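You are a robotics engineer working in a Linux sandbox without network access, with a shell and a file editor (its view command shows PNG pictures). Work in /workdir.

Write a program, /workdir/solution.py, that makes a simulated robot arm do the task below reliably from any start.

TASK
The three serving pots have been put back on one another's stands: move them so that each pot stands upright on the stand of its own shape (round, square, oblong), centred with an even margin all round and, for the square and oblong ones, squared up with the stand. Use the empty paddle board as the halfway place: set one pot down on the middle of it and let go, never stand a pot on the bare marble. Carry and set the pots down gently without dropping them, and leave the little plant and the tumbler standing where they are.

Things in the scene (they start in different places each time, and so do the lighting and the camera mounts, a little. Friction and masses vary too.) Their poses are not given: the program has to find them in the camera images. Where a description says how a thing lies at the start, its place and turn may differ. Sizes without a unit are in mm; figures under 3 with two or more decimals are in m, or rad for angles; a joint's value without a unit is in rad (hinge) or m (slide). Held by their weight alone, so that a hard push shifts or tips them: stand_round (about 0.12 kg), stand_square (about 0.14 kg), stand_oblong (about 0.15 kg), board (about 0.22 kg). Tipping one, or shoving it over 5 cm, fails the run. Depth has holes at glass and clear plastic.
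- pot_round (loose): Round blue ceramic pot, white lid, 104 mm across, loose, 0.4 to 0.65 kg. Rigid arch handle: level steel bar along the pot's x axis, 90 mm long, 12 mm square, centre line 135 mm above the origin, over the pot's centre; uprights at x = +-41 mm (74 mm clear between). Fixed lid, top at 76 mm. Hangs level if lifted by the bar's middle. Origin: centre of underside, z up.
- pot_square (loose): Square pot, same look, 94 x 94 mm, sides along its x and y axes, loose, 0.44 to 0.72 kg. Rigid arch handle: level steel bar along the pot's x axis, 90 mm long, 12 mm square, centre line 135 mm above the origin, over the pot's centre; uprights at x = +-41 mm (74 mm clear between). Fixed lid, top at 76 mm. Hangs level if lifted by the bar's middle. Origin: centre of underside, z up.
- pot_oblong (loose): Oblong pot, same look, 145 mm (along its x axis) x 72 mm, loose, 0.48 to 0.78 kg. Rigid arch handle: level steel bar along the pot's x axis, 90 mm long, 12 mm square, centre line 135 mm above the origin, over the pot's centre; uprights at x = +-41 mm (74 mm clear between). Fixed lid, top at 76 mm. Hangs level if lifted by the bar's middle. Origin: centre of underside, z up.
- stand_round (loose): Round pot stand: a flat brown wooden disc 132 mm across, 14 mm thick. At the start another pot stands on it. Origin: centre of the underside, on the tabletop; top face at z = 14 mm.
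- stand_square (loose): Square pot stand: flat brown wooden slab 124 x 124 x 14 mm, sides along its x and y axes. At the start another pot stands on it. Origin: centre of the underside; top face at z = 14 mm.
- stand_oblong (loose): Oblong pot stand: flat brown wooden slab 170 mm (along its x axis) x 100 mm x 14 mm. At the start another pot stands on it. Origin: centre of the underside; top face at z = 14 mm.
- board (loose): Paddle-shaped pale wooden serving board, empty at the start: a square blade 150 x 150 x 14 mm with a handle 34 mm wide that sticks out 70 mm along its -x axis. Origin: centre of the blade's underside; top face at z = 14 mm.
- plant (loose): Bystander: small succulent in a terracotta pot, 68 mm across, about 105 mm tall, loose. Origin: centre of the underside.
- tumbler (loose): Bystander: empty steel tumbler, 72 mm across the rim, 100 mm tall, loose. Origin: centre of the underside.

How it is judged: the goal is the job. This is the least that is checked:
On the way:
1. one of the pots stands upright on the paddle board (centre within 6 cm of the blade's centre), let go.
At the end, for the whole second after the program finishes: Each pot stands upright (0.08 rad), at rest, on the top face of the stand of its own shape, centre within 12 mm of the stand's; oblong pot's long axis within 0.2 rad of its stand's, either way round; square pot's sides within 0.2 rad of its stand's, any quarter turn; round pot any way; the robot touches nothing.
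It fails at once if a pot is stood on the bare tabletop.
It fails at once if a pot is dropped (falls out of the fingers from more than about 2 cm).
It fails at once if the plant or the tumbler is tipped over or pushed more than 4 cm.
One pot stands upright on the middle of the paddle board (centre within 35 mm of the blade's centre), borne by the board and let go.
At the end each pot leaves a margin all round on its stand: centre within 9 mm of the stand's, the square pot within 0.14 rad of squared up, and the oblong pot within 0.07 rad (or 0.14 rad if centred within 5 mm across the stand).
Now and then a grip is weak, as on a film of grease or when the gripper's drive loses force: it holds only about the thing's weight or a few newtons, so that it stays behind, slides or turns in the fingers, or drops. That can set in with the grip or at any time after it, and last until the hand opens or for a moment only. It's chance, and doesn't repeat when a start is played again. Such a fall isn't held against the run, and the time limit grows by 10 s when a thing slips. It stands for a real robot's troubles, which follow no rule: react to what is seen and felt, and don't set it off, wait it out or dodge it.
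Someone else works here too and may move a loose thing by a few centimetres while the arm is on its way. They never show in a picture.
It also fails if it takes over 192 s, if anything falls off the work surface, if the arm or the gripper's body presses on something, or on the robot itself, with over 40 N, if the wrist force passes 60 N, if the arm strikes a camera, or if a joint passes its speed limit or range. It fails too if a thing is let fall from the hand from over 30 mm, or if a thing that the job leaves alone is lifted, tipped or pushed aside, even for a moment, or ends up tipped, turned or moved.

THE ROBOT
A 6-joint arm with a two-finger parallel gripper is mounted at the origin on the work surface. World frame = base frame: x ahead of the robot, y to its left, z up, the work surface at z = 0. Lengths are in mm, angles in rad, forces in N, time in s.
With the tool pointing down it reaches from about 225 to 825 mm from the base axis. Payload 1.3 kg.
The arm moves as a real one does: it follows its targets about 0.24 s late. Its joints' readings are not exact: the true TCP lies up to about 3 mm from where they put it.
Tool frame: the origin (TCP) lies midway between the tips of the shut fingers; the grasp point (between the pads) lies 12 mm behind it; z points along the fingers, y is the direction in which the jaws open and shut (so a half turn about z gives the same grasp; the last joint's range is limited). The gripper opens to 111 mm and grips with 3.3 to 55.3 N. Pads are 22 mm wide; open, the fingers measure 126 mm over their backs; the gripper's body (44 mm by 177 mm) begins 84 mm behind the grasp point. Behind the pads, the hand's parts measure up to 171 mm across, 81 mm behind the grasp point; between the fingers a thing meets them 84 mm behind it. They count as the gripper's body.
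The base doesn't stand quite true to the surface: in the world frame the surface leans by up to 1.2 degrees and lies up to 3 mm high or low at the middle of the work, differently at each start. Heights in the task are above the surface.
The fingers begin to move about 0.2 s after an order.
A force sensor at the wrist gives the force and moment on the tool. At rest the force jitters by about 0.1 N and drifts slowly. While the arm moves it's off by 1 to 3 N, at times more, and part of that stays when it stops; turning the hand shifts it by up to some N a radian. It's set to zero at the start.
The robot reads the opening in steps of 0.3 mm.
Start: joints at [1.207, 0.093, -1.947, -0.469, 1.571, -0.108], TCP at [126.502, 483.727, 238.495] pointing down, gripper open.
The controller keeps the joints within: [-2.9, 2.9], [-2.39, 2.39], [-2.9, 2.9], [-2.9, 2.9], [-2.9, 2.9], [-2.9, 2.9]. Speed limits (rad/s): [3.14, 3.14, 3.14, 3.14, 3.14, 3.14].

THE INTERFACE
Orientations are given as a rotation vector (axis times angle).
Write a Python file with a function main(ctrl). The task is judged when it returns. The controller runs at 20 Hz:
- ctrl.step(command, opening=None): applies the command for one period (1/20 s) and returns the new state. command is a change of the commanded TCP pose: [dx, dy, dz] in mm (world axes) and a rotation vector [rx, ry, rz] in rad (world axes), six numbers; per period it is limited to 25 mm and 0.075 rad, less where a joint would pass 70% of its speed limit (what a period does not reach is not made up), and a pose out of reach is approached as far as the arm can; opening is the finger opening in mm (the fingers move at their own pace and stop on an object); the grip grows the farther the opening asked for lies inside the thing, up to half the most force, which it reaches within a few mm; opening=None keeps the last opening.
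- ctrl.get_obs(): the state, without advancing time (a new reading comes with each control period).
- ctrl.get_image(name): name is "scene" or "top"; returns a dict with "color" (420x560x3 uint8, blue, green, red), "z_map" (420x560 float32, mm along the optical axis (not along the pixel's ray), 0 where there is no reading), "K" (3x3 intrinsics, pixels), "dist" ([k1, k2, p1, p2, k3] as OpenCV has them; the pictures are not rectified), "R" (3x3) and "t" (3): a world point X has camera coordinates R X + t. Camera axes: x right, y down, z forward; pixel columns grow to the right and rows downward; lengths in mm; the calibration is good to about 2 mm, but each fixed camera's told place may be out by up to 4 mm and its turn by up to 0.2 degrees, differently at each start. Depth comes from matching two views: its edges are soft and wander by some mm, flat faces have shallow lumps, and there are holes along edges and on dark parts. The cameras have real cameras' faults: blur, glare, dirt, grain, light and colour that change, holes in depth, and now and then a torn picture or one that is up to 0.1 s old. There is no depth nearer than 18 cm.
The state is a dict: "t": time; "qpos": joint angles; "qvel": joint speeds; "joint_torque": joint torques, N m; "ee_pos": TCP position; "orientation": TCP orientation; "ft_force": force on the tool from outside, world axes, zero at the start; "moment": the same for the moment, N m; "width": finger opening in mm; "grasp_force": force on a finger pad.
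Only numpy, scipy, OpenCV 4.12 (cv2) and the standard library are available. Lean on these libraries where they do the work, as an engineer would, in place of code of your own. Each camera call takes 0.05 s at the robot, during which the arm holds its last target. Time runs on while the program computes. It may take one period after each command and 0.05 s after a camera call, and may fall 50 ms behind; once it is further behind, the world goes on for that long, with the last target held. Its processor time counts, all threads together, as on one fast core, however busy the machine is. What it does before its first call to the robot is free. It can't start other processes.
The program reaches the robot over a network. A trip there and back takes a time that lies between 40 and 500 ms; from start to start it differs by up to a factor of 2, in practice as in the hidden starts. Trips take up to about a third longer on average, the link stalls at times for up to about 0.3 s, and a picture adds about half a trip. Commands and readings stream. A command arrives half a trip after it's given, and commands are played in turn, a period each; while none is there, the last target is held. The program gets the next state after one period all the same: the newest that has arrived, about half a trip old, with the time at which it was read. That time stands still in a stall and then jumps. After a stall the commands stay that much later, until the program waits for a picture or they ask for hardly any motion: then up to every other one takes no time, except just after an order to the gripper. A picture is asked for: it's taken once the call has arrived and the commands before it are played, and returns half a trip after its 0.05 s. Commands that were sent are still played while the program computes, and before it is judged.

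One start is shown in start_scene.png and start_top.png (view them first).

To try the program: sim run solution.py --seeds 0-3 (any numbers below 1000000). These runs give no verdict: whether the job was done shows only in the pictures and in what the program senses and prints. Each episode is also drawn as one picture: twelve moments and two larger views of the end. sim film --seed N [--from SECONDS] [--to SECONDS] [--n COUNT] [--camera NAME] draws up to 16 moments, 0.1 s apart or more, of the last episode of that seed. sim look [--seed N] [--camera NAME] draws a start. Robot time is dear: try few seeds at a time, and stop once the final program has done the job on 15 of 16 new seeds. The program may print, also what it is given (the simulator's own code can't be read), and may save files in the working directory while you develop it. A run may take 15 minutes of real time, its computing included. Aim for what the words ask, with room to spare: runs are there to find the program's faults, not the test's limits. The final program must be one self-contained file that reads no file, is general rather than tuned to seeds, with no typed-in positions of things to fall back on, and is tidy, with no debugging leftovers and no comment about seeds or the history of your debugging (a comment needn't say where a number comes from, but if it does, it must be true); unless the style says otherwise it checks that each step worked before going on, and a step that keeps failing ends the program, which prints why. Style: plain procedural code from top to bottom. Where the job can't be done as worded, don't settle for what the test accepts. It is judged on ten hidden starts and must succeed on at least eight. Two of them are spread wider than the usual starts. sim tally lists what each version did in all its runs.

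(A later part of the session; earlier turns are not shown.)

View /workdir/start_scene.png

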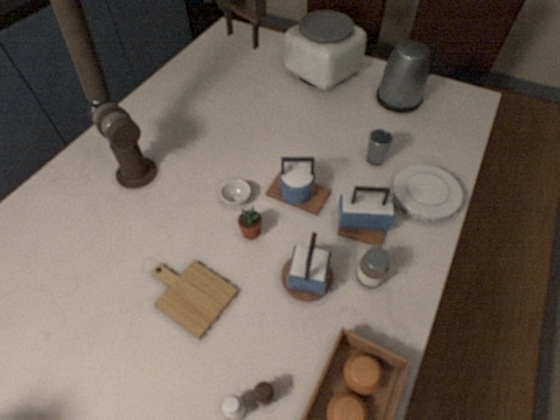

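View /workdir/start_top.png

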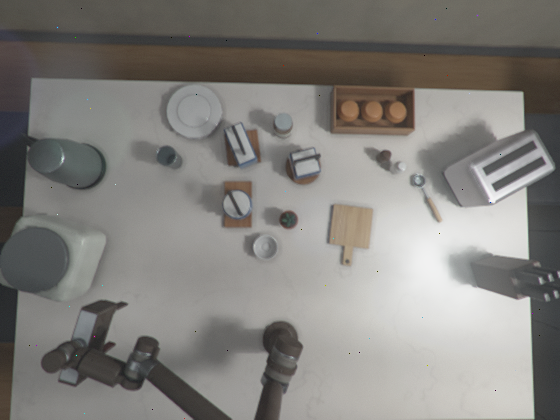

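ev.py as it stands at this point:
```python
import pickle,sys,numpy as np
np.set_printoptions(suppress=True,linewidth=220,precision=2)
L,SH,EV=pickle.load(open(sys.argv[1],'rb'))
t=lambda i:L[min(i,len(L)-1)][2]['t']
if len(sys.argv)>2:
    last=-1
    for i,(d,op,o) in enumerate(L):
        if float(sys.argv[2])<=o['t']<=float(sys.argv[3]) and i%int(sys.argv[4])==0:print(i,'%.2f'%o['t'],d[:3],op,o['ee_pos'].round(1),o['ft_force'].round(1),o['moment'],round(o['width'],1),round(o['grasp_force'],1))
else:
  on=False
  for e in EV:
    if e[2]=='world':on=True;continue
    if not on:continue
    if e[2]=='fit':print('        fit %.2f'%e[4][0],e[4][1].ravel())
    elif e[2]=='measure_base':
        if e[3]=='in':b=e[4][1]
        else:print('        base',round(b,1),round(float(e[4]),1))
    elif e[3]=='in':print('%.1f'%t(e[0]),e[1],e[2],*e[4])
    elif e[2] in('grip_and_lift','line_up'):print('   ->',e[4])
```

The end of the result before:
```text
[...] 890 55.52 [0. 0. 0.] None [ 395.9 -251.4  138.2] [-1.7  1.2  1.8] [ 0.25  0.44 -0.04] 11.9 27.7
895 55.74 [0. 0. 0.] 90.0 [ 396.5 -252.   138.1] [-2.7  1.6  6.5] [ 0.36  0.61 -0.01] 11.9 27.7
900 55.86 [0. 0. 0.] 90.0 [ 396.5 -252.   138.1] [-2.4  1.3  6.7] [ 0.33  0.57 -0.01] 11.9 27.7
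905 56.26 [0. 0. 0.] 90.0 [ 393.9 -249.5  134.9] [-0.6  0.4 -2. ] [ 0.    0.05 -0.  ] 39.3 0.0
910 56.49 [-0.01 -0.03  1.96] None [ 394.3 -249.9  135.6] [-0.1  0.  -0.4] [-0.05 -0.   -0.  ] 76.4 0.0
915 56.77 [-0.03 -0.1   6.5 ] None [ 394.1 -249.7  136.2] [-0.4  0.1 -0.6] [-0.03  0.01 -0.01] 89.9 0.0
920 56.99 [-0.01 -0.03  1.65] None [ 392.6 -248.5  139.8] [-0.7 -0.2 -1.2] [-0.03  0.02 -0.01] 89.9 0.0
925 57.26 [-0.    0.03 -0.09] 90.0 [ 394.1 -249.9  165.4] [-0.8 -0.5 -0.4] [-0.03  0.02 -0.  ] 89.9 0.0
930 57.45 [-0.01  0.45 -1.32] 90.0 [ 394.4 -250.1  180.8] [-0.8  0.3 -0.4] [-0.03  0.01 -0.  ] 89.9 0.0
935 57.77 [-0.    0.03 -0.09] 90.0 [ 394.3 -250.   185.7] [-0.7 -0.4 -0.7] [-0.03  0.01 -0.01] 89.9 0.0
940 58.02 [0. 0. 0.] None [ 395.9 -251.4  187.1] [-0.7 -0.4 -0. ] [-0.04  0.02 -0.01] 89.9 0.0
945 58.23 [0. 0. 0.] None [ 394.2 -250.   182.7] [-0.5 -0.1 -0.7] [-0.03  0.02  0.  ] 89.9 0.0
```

```bash
cd /workdir; python3 ev.py data/r3733.pkl 38.4 39.0 1; python3 ev.py data/r3733.pkl 46.7 50.6 1 | cut -c1-150; for f in 33181 26727; do python3 ev.py data/r$f.pkl | grep -E "base|set_down"; done
```

```bash
cd /workdir; time sim run dev.py --seeds 4-9 | grep -v drawn
```

```text
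595 38.41 [-0.01 -0.02  1.09] None [ 640.1 -127.5  132.6] [ 1.2 -1.4  1.3] [-0.26 -0.36 -0.01] 11.9 27.7
596 38.46 [-0.   -0.01  0.66] None [ 639.  -127.   132.6] [ 1.2 -1.  -0.9] [-0.22 -0.27 -0.02] 11.9 27.7
597 38.56 [-0.   -0.01  0.33] None [ 635.7 -125.5  132.8] [-0.3  0.  -6.4] [-0.18 -0.04  0.  ] 11.9 27.6
598 38.61 [-0.   -0.    0.12] None [ 634.7 -124.8  133.9] [-1.   0.  -7.8] [-0.1   0.07 -0.01] 11.9 27.6
599 38.65 [-0.   -0.    0.02] None [ 635.2 -124.2  136.7] [-0.9  0.4 -8. ] [-0.01  0.06 -0.01] 11.9 27.7
600 38.70 [0. 0. 0.] None [ 637.  -123.5  142. ] [-1.2  0.1 -7.1] [-0.03  0.04 -0.01] 11.9 27.6
601 38.76 [0. 0. 0.] None [ 639.2 -122.3  148.6] [-0.7  1.3 -6.4] [-0.04  0.03 -0.  ] 10.6 27.5
602 38.80 [0. 0. 0.] None [ 641.4 -125.3  155.3] [-0.3  0.3 -1.5] [-0.04 -0.02 -0.01] 4.4 0.0
603 38.85 [0. 0. 0.] None [ 643.9 -126.8  163.3] [-0.1 -0.6  0.4] [-0.03 -0.01 -0.01] 1.6 0.0
604 38.90 [0. 0. 0.] None [ 644.4 -126.7  166.9] [-0.5 -0.2  0.5] [-0.04 -0.    0.  ] 0.6 0.0
605 38.95 [0. 0. 0.] None [ 643.2 -126.6  167.3] [-0.4 -0.9 -0.5] [-0.06  0.03  0.  ] 0.3 0.0
606 38.99 [0. 0. 0.] None [ 642.5 -125.7  167. ] [-0.6 -0.2 -0.9] [-0.02  0.03 -0.  ] 0.3 0.0
734 46.70 [-0.02 -0.05  2.92] None [ 638.8 -121.6  132.7] [ 1.4 -1.  -0.7] [-0.2 -0.3 -0. ] 11.9 27.6
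735 46.74 [-0.01 -0.04  2.76] None [ 638.4 -121.4  132.7] [ 0.6 -0.9  0.5] [-0.18 -0.29 -0.01] 11.9 27.6
736 46.79 [-0.01 -0.04  2.47] None [ 638.  -121.2  132.7] [ 1.4 -1.2  1.3] [-0.23 -0.46 -0.  ] 11.9 27.6
737 46.85 [-0.01 -0.03  2.06] None [ 636.7 -120.8  132.7] [ 0.6 -0.7 -1.5] [-0.24 -0.5  -0.01] 11.9 27.6
738 46.89 [-0.01 -0.02  1.58] None [ 635.4 -120.3  132.7] [ 0.5 -0.7 -3.6] [-0.22 -0.45 -0.  ] 11.9 27.6
739 46.94 [-0.01 -0.02  1.09] None [ 634.1 -119.7  133.3] [ 0.8 -0.7 -6.2] [-0.18 -0.37 -0.01] 11.9 27.6
740 46.98 [-0.   -0.01  0.66] None [ 633.3 -119.3  134.1] [-0.2 -0.1 -7.2] [-0.05 -0.04 -0.  ] 11.9 27.6
741 46.99 [-0.   -0.01  0.33] None [ 632.9 -119.1  134.5] [-0.8 -0.  -7.7] [ 0.02  0.14 -0.  ] 11.9 27.6
742 47.04 [-0.   -0.    0.12] None [ 632.3 -118.8  136.5] [-1.   0.5 -8.8] [0.01 0.14 0.  ] 11.9 27.6
743 47.12 [-0.   -0.    0.02] None [ 634.5 -119.5  144.5] [-0.9  0.3 -8.2] [-0.03  0.03 -0.01] 11.9 27.7
744 47.19 [0. 0. 0.] None [ 637.  -120.5  152.5] [ 0.1 -0.6 -7. ] [-0.12 -0.12 -0.  ] 11.9 27.7
745 47.23 [0. 0. 0.] None [ 637.9 -120.7  155.9] [-0.1 -0.2 -6.9] [-0.08 -0.11 -0.01] 11.9 27.7
746 47.27 [0. 0. 0.] None [ 638.4 -120.7  159. ] [-0.3 -0.7 -6.6] [-0.05 -0.08 -0.01] 11.9 27.6
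747 47.36 [0. 0. 0.] None [ 638.2 -120.6  162.5] [-0.7 -0.4 -7.6] [-0.02  0.02 -0.01] 11.9 27.6
748 47.41 [0. 0. 0.] None [ 638.  -120.6  163.5] [-0.7 -0.5 -7.4] [-0.03  0.02 -0.  ] 11.9 27.6
749 47.46 [0. 0. 0.] None [ 638.  -120.6  164.4] [-0.6 -0.2 -7.1] [-0.05  0.04 -0.  ] 11.9 27.6
750 47.50 [0. 0. 0.] None [ 638.2 -120.7  165.2] [-0.7 -0.  -7. ] [-0.04  0.02 -0.  ] 11.9 27.7
751 47.55 [0. 0. 0.] None [ 638.4 -120.8  166. ] [-0.4 -0.2 -7. ] [-0.06 -0.01 -0.01] 11.9 27.6
752 47.61 [0. 0. 0.] None [ 638.6 -120.7  166.6] [-0.6 -0.  -7.1] [-0.02 -0.   -0.01] 11.9 27.6
753 47.65 [0. 0. 0.] None [ 638.6 -120.8  166.9] [-0.5 -0.  -7.1] [-0.04 -0.   -0.  ] 11.9 27.7
754 47.70 [0. 0. 0.] None [ 638.6 -120.8  167. ] [-0.5  0.3 -7.3] [-0.04  0.01 -0.01] 11.9 27.6
755 47.74 [0. 0. 0.] None [ 638.6 -120.9  167.1] [-0.5 -0.3 -7.5] [-0.04  0.02 -0.01] 11.9 27.6
756 47.79 [0. 0. 0.] None [ 638.6 -120.9  167.1] [-0.5 -0.3 -7.5] [-0.05  0.01 -0.01] 11.9 27.6
757 47.83 [ 0. -0. -0.] None [ 638.7 -120.9  167.2] [-0.5 -0.2 -7.4] [-0.04  0.02 -0.  ] 11.9 27.7
758 47.88 [-0.   -0.    0.11] None [ 638.7 -120.9  167.3] [-0.4  0.  -7.3] [-0.03  0.01 -0.  ] 11.9 27.6
759 47.93 [-0.   -0.01  0.53] None [ 639.  -121.1  167.9] [-0.9  0.1 -6. ] [-0.06  0.06  0.  ] 11.9 27.6
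760 47.98 [-0.01 -0.02  1.36] None [ 639.1 -121.1  168.3] [-2.3  0.1 -7. ] [-0.01  0.09 -0.  ] 11.9 27.7
761 48.02 [-0.01 -0.04  2.61] None [ 638.9 -120.8  167.5] [ 0.7 -0.5 -7.8] [-0.06 -0.1  -0.01] 11.9 27.6
762 48.08 [-0.02 -0.07  4.17] None [ 638.7 -120.9  167.8] [-1.6  0.  -7.5] [0.08 0.35 0.  ] 11.9 27.6
763 48.15 [-0.03 -0.09  5.83] None [ 639.4 -121.2  168.5] [ 1.1 -0.9 -7. ] [-0.14 -0.32 -0.01] 11.9 27.6
764 48.20 [-0.04 -0.12  7.39] None [ 639.  -121.2  168.4] [-0.9 -0.2 -7.2] [-0.02  0.09 -0.  ] 11.9 27.6
765 48.26 [-0.06 -0.15  8.61] None [ 638.7 -120.9  167.6] [-0.7  0.  -8.3] [-0.05  0.07  0.  ] 11.9 27.6
766 48.31 [-0.2  -0.27  9.27] None [ 639.  -120.9  168. ] [-0.3 -0.  -7.7] [-0.03 -0.01  0.  ] 11.9 27.6
767 48.34 [-0.59 -0.58  9.18] None [ 639.2 -120.9  168.6] [ 0.1 -0.1 -6.8] [-0.03 -0.01 -0.  ] 11.9 27.6
768 48.39 [-1.31 -1.13  8.36] None [ 639.  -120.8  169.1] [-0.  -0.2 -7.7] [-0.07 -0.11 -0.  ] 11.9 27.6
769 48.45 [-2.34 -1.91  7.04] None [ 638.4 -120.7  170. ] [-0.5 -0.  -7.8] [-0.02  0.04  0.  ] 11.9 27.6
770 48.50 [-3.57 -2.86  5.44] None [ 637.8 -120.8  171.9] [-0.3  0.1 -8.3] [-0.04  0.06 -0.01] 11.9 27.6
771 48.54 [-4.87 -3.84  3.77] None [ 637.7 -120.8  174.7] [-0.6 -0.3 -8.6] [-0.06  0.04 -0.  ] 11.9 27.6
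772 48.59 [-6.04 -4.72  2.26] None [ 637.9 -120.9  179.8] [-0.1  0.  -9. ] [-0.02  0.03 -0.  ] 11.9 27.6
773 48.63 [-6.98 -5.39  1.07] None [ 638.3 -121.1  185.4] [-0.7  0.9 -8.5] [-0.02  0.   -0.01] 11.9 27.6
774 48.67 [-7.61 -5.77  0.31] None [ 638.6 -121.4  191.7] [-0.6  0.7 -8.3] [-0.04 -0.03 -0.  ] 11.9 27.6
775 48.72 [-7.98 -5.84 -0.04] None [ 638.7 -121.7  198.5] [ 0.2  0.7 -7.4] [-0.04 -0.04 -0.01] 11.9 27.6
776 48.77 [-8.2  -5.64 -0.13] None [ 638.5 -122.2  206.8] [-0.3  0.2 -7.6] [-0.03 -0.04 -0.  ] 11.9 27.6
777 48.82 [-8.4  -5.25 -0.13] None [ 637.7 -122.9  214.9] [-0.   0.  -7.5] [-0.03 -0.05 -0.01] 11.9 27.6
778 48.88 [-8.66 -4.7  -0.12] None [ 636.1 -123.8  223.6] [-0.1 -0.1 -6.9] [-0.04 -0.06 -0.  ] 11.9 27.6
779 48.92 [-8.96 -4.01 -0.11] None [ 633.8 -124.7  230.1] [ 0.2  0.7 -7.2] [ 0.01 -0.1   0.  ] 11.9 27.6
780 48.98 [-9.24 -3.25 -0.1 ] None [ 629.8 -127.5  236.3] [-1.   1.8 -7.8] [ 0.28 -0.01 -0.01] 11.9 27.7
781 49.03 [-9.5  -2.47 -0.09] None [ 626.  -132.4  241.6] [-0.4  1.5 -6.4] [0.21 0.07 0.01] 11.9 27.7
782 49.08 [-9.7  -1.76 -0.08] None [ 621.2 -139.2  246.4] [ 0.7  0.2 -5.6] [-0.08 -0.32 -0.  ] 11.9 27.6
783 49.15 [-9.84 -1.2  -0.07] None [ 611.3 -148.3  248.8] [ 0.6 -0.2 -5.2] [-0.09 -0.17 -0.01] 11.9 27.6
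784 49.18 [-9.91 -0.85 -0.07] None [ 605.2 -152.4  248.3] [-0.7  0.2 -5.8] [-0.04  0.01 -0.  ] 11.9 27.6
785 49.21 [-9.93 -0.76 -0.06] None [ 600.4 -155.3  247.4] [-1.   0.2 -6.8] [-0.02  0.06 -0.  ] 11.9 27.6
786 49.26 [-9.88 -0.96 -0.07] None [ 591.1 -161.1  246. ] [-1.1 -0.6 -7.4] [-0.12  0.13 -0.  ] 11.9 27.6
787 49.35 [-9.76 -1.42 -0.07] None [ 575.9 -170.2  246.4] [-0.2 -0.1 -7.5] [-0.04 -0.05  0.  ] 11.9 27.6
788 49.38 [-9.55 -2.11 -0.08] None [ 571.8 -172.5  246.9] [ 0.3 -0.3 -7.1] [-0.07 -0.1  -0.  ] 11.9 27.6
789 49.42 [-9.27 -2.96 -0.1 ] None [ 563.2 -176.6  247.8] [ 0.9 -0.3 -6.6] [-0.08 -0.09 -0.  ] 11.9 27.6
790 49.49 [-8.92 -3.86 -0.11] None [ 550.7 -180.9  248. ] [ 0.1 -1.  -7.6] [-0.12 -0.01 -0.01] 11.9 27.6
791 49.54 [-8.53 -4.73 -0.12] None [ 541.  -183.3  247.7] [ 1.  -0.7 -6.9] [-0.06  0.   -0.  ] 11.9 27.6
792 49.59 [-8.15 -5.48 -0.13] None [ 531.2 -185.1  247.7] [ 0.4 -0.1 -7.2] [-0.05  0.01 -0.  ] 11.9 27.6
793 49.63 [-7.81 -6.07 -0.14] None [ 523.2 -186.4  247.8] [-0.2 -0.2 -7.2] [-0.06  0.01 -0.01] 11.9 27.6
794 49.68 [-7.48 -6.43 -0.22] None [ 513.5 -187.6  248. ] [-0.1  0.5 -7.3] [-0.03  0.   -0.  ] 11.9 27.6
795 49.75 [-7.03 -6.46 -0.56] None [ 500.7 -189.1  248.1] [-0.2  0.1 -6.8] [-0.02  0.02 -0.01] 11.9 27.6
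796 49.79 [-6.39 -6.09 -1.28] None [ 492.8 -189.9  248.2] [-0.6  0.5 -7.4] [-0.02  0.03 -0.  ] 11.9 27.6
797 49.84 [-5.49 -5.35 -2.41] None [ 483.6 -191.2  248.1] [-0.9  0.3 -7.1] [ 0.01  0.08 -0.01] 11.9 27.6
798 49.91 [-4.4  -4.33 -3.86] None [ 472.1 -193.5  248.1] [-1.1  0.2 -7.2] [ 0.    0.05 -0.  ] 11.9 27.6
799 49.95 [-3.22 -3.16 -5.48] None [ 465.1 -195.8  248.1] [ 0.3  0.9 -7. ] [ 0.19 -0.03 -0.  ] 11.9 27.7
800 49.98 [-2.09 -2.02 -7.04] None [ 460.8 -197.7  248.1] [-0.5  0.7 -6.8] [ 0.2  -0.03 -0.01] 11.9 27.7
801 50.02 [-1.14 -1.06 -8.34] None [ 452.1 -202.7  248. ] [-0.5 -1.  -7.4] [ 0.04  0.04 -0.01] 11.9 27.6
802 50.09 [-0.47 -0.38 -9.16] None [ 440.7 -210.8  247.8] [-0.4 -0.3 -7.5] [-0.02  0.05 -0.  ] 11.9 27.6
803 50.13 [-0.1  -0.01 -9.28] None [ 433.9 -216.1  247.5] [-0.4  0.4 -7.5] [-0.    0.06  0.  ] 11.9 27.6
804 50.18 [ 0.03  0.12 -8.65] None [ 426.2 -222.7  246.9] [-0.6 -0.8 -7. ] [-0.02  0.08 -0.01] 11.9 27.6
805 50.23 [ 0.04  0.12 -7.46] None [ 420.3 -227.9  246. ] [-0.6 -1.  -6.4] [-0.14  0.14 -0.  ] 11.9 27.6
806 50.27 [ 0.03  0.09 -5.92] None [ 414.1 -233.6  244.2] [-0.9 -0.5 -6.3] [-0.07  0.11 -0.  ] 11.9 27.6
807 50.36 [ 0.02  0.07 -4.26] None [ 405.5 -242.3  238.5] [-0.4 -0.6 -6.6] [-0.13 -0.01 -0.  ] 11.9 27.6
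808 50.39 [ 0.01  0.04 -2.7 ] None [ 402.  -245.2  235.4] [-0.8 -1.1 -7. ] [-0.18 -0.05  0.  ] 11.9 27.6
809 50.44 [ 0.01  0.02 -1.43] None [ 398.3 -248.3  230.9] [-1.7 -0.7 -5.9] [-0.16  0.51 -0.01] 11.9 27.7
810 50.50 [ 0.    0.01 -0.57] None [ 396.5 -250.2  223.6] [-1.1 -0.6 -7.3] [-0.17  0.03 -0.01] 11.9 27.6
811 50.55 [ 0.    0.   -0.13] None [ 396.4 -250.3  216.3] [-0.5 -0.3 -6.9] [-0.08 -0.05 -0.  ] 11.9 27.6
812 50.60 [ 0.    0.   -0.01] None [ 395.9 -250.   208.3] [-0.3  0.3 -6.8] [ 0.03  0.07 -0.  ] 11.9 27.6
        base 49.1 47.9
18.2 6 set_down [ 372.6  -240.7   134.      1.55] 5.336641002113514
        base 49.1 52.2
37.0 12 set_down [489.02 347.59 134.    -0.1 ] 5.0003277415598575
        base 49.1 49.0
56.4 18 set_down [533.46 126.58 134.     0.05] 6.672813479004686
        base 49.1 51.4
76.1 24 set_down [676.35 -51.97 134.    -1.7 ] 5.434912330885539
        base 49.1 48.3
20.7 6 set_down [308.88 309.13 134.     1.41] 4.894953069341412
        base 49.3 49.6
40.0 12 set_down [ 506.71 -210.58  134.      0.03] 6.6431861311119125
        base 49.0 49.1
59.8 18 set_down [648.95 -51.86 134.    -0.46] 6.730507516789063
        base 49.1 51.5
80.3 24 set_down [664.11 205.59 134.     1.12] 4.967160945863025
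```

```text
seed 4: ran (90.42 s, 5.47 s of it while the program computed)
  peaks (forces smoothed over 0.04 s; joint_speed as a share of its limit): {'wrist_N': 8.81, 'joint_speed': 0.44}
  printed:
      23.9 s  square pot on board: 4.3 mm off centre, 0.009 rad askew
      46.1 s  round pot on round: 3.1 mm off centre, 0.000 rad askew
      66.4 s  oblong pot on oblong: 0.7 mm off centre, 0.001 rad askew
      85.1 s  square pot on square: 1.1 mm off centre, 0.001 rad askew
      88.5 s  check of the round pot: 2.8 mm off centre, 0.000 rad askew
      88.8 s  check of the square pot: 0.7 mm off centre, 0.002 rad askew
      89.0 s  check of the oblong pot: 1.2 mm off centre, 0.007 rad askew
      89.0 s  done: each pot stands on its own stand
    data/r23262.pkl
seed 5: ran (89.03 s, 5.72 s of it while the program computed)
  peaks (forces smoothed over 0.04 s; joint_speed as a share of its limit): {'wrist_N': 7.93, 'joint_speed': 0.45}
  printed:
      25.1 s  round pot on board: 0.6 mm off centre, 0.000 rad askew
      44.5 s  oblong pot on oblong: 2.4 mm off centre, 0.024 rad askew
      67.0 s  square pot on square: 1.6 mm off centre, 0.018 rad askew
      84.0 s  round pot on round: 1.8 mm off centre, 0.000 rad askew
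      87.0 s  check of the round pot: 1.7 mm off centre, 0.000 rad askew
      87.2 s  check of the square pot: 0.7 mm off centre, 0.025 rad askew
      87.6 s  check of the oblong pot: 2.9 mm off centre, 0.016 rad askew
      87.6 s  done: each pot stands on its own stand
    data/r21337.pkl
seed 6: ran (102.41 s, 6.41 s of it while the program computed)
  peaks (forces smoothed over 0.04 s; joint_speed as a share of its limit): {'wrist_N': 8.85, 'joint_speed': 0.34}
  printed:
      25.9 s  oblong pot on board: 3.4 mm off centre, 0.017 rad askew
      46.4 s  square pot on square: 1.7 mm off centre, 0.011 rad askew
      54.3 s  the round pot stayed behind
      75.5 s  round pot on round: 1.3 mm off centre, 0.000 rad askew
      97.7 s  oblong pot on oblong: 2.9 mm off centre, 0.001 rad askew
     100.5 s  check of the round pot: 1.3 mm off centre, 0.000 rad askew
     100.7 s  check of the square pot: 1.8 mm off centre, 0.003 rad askew
     100.7 s  check of the oblong pot: 2.9 mm off centre, 0.002 rad askew
     100.7 s  done: each pot stands on its own stand
    data/r2749.pkl
seed 7: ran (89.94 s, 4.96 s of it while the program computed)
  peaks (forces smoothed over 0.04 s; joint_speed as a share of its limit): {'wrist_N': 8.63, 'joint_speed': 0.46}
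  printed:
      26.6 s  round pot on board: 1.7 mm off centre, 0.000 rad askew
      47.1 s  oblong pot on oblong: 1.9 mm off centre, 0.019 rad askew
      67.1 s  square pot on square: 2.1 mm off centre, 0.012 rad askew
      84.8 s  round pot on round: 1.3 mm off centre, 0.000 rad askew
      88.0 s  check of the round pot: 1.3 mm off centre, 0.000 rad askew
      88.2 s  check of the square pot: 1.8 mm off centre, 0.003 rad askew
      88.5 s  check of the oblong pot: 2.5 mm off centre, 0.012 rad askew
      88.5 s  done: each pot stands on its own stand
    data/r20533.pkl
seed 8: ran (110.66 s, 6.16 s of it while the program computed)
  peaks (forces smoothed over 0.04 s; joint_speed as a share of its limit): {'wrist_N': 6.93, 'joint_speed': 0.31}; upsets: ['board was moved 16 mm at 18.5 s']
  printed:
      30.4 s  oblong pot on board: 2.9 mm off centre, 0.001 rad askew
      39.0 s  the square pot stayed behind
      60.5 s  square pot on square: 2.3 mm off centre, 0.002 rad askew
      80.4 s  round pot on round: 2.3 mm off centre, 0.000 rad askew
     106.0 s  oblong pot on oblong: 1.9 mm off centre, 0.008 rad askew
     108.9 s  check of the round pot: 2.1 mm off centre, 0.000 rad askew
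     109.0 s  check of the square pot: 2.1 mm off centre, 0.002 rad askew
     109.2 s  check of the oblong pot: 1.9 mm off centre, 0.008 rad askew
     109.2 s  done: each pot stands on its own stand
    data/r7563.pkl
seed 9: ran (98.5 s, 6.04 s of it while the program computed)
  peaks (forces smoothed over 0.04 s; joint_speed as a share of its limit): {'wrist_N': 7.64, 'joint_speed': 0.28}; upsets: ['board was moved 22 mm at 17.3 s']
  printed:
      29.0 s  oblong pot on board: 3.0 mm off centre, 0.011 rad askew
      50.2 s  square pot on square: 3.1 mm off centre, 0.017 rad askew
      73.7 s  round pot on round: 2.8 mm off centre, 0.000 rad askew
      93.8 s  oblong pot on oblong: 1.9 mm off centre, 0.008 rad askew
      96.7 s  check of the round pot: 2.9 mm off centre, 0.000 rad askew
      96.8 s  check of the square pot: 2.7 mm off centre, 0.017 rad askew
      97.0 s  check of the oblong pot: 1.9 mm off centre, 0.005 rad askew
      97.0 s  done: each pot stands on its own stand
    data/r30531.pkl
6 run

real	3m31.347s
user	0m0.036s
sys	0m0.004s
```

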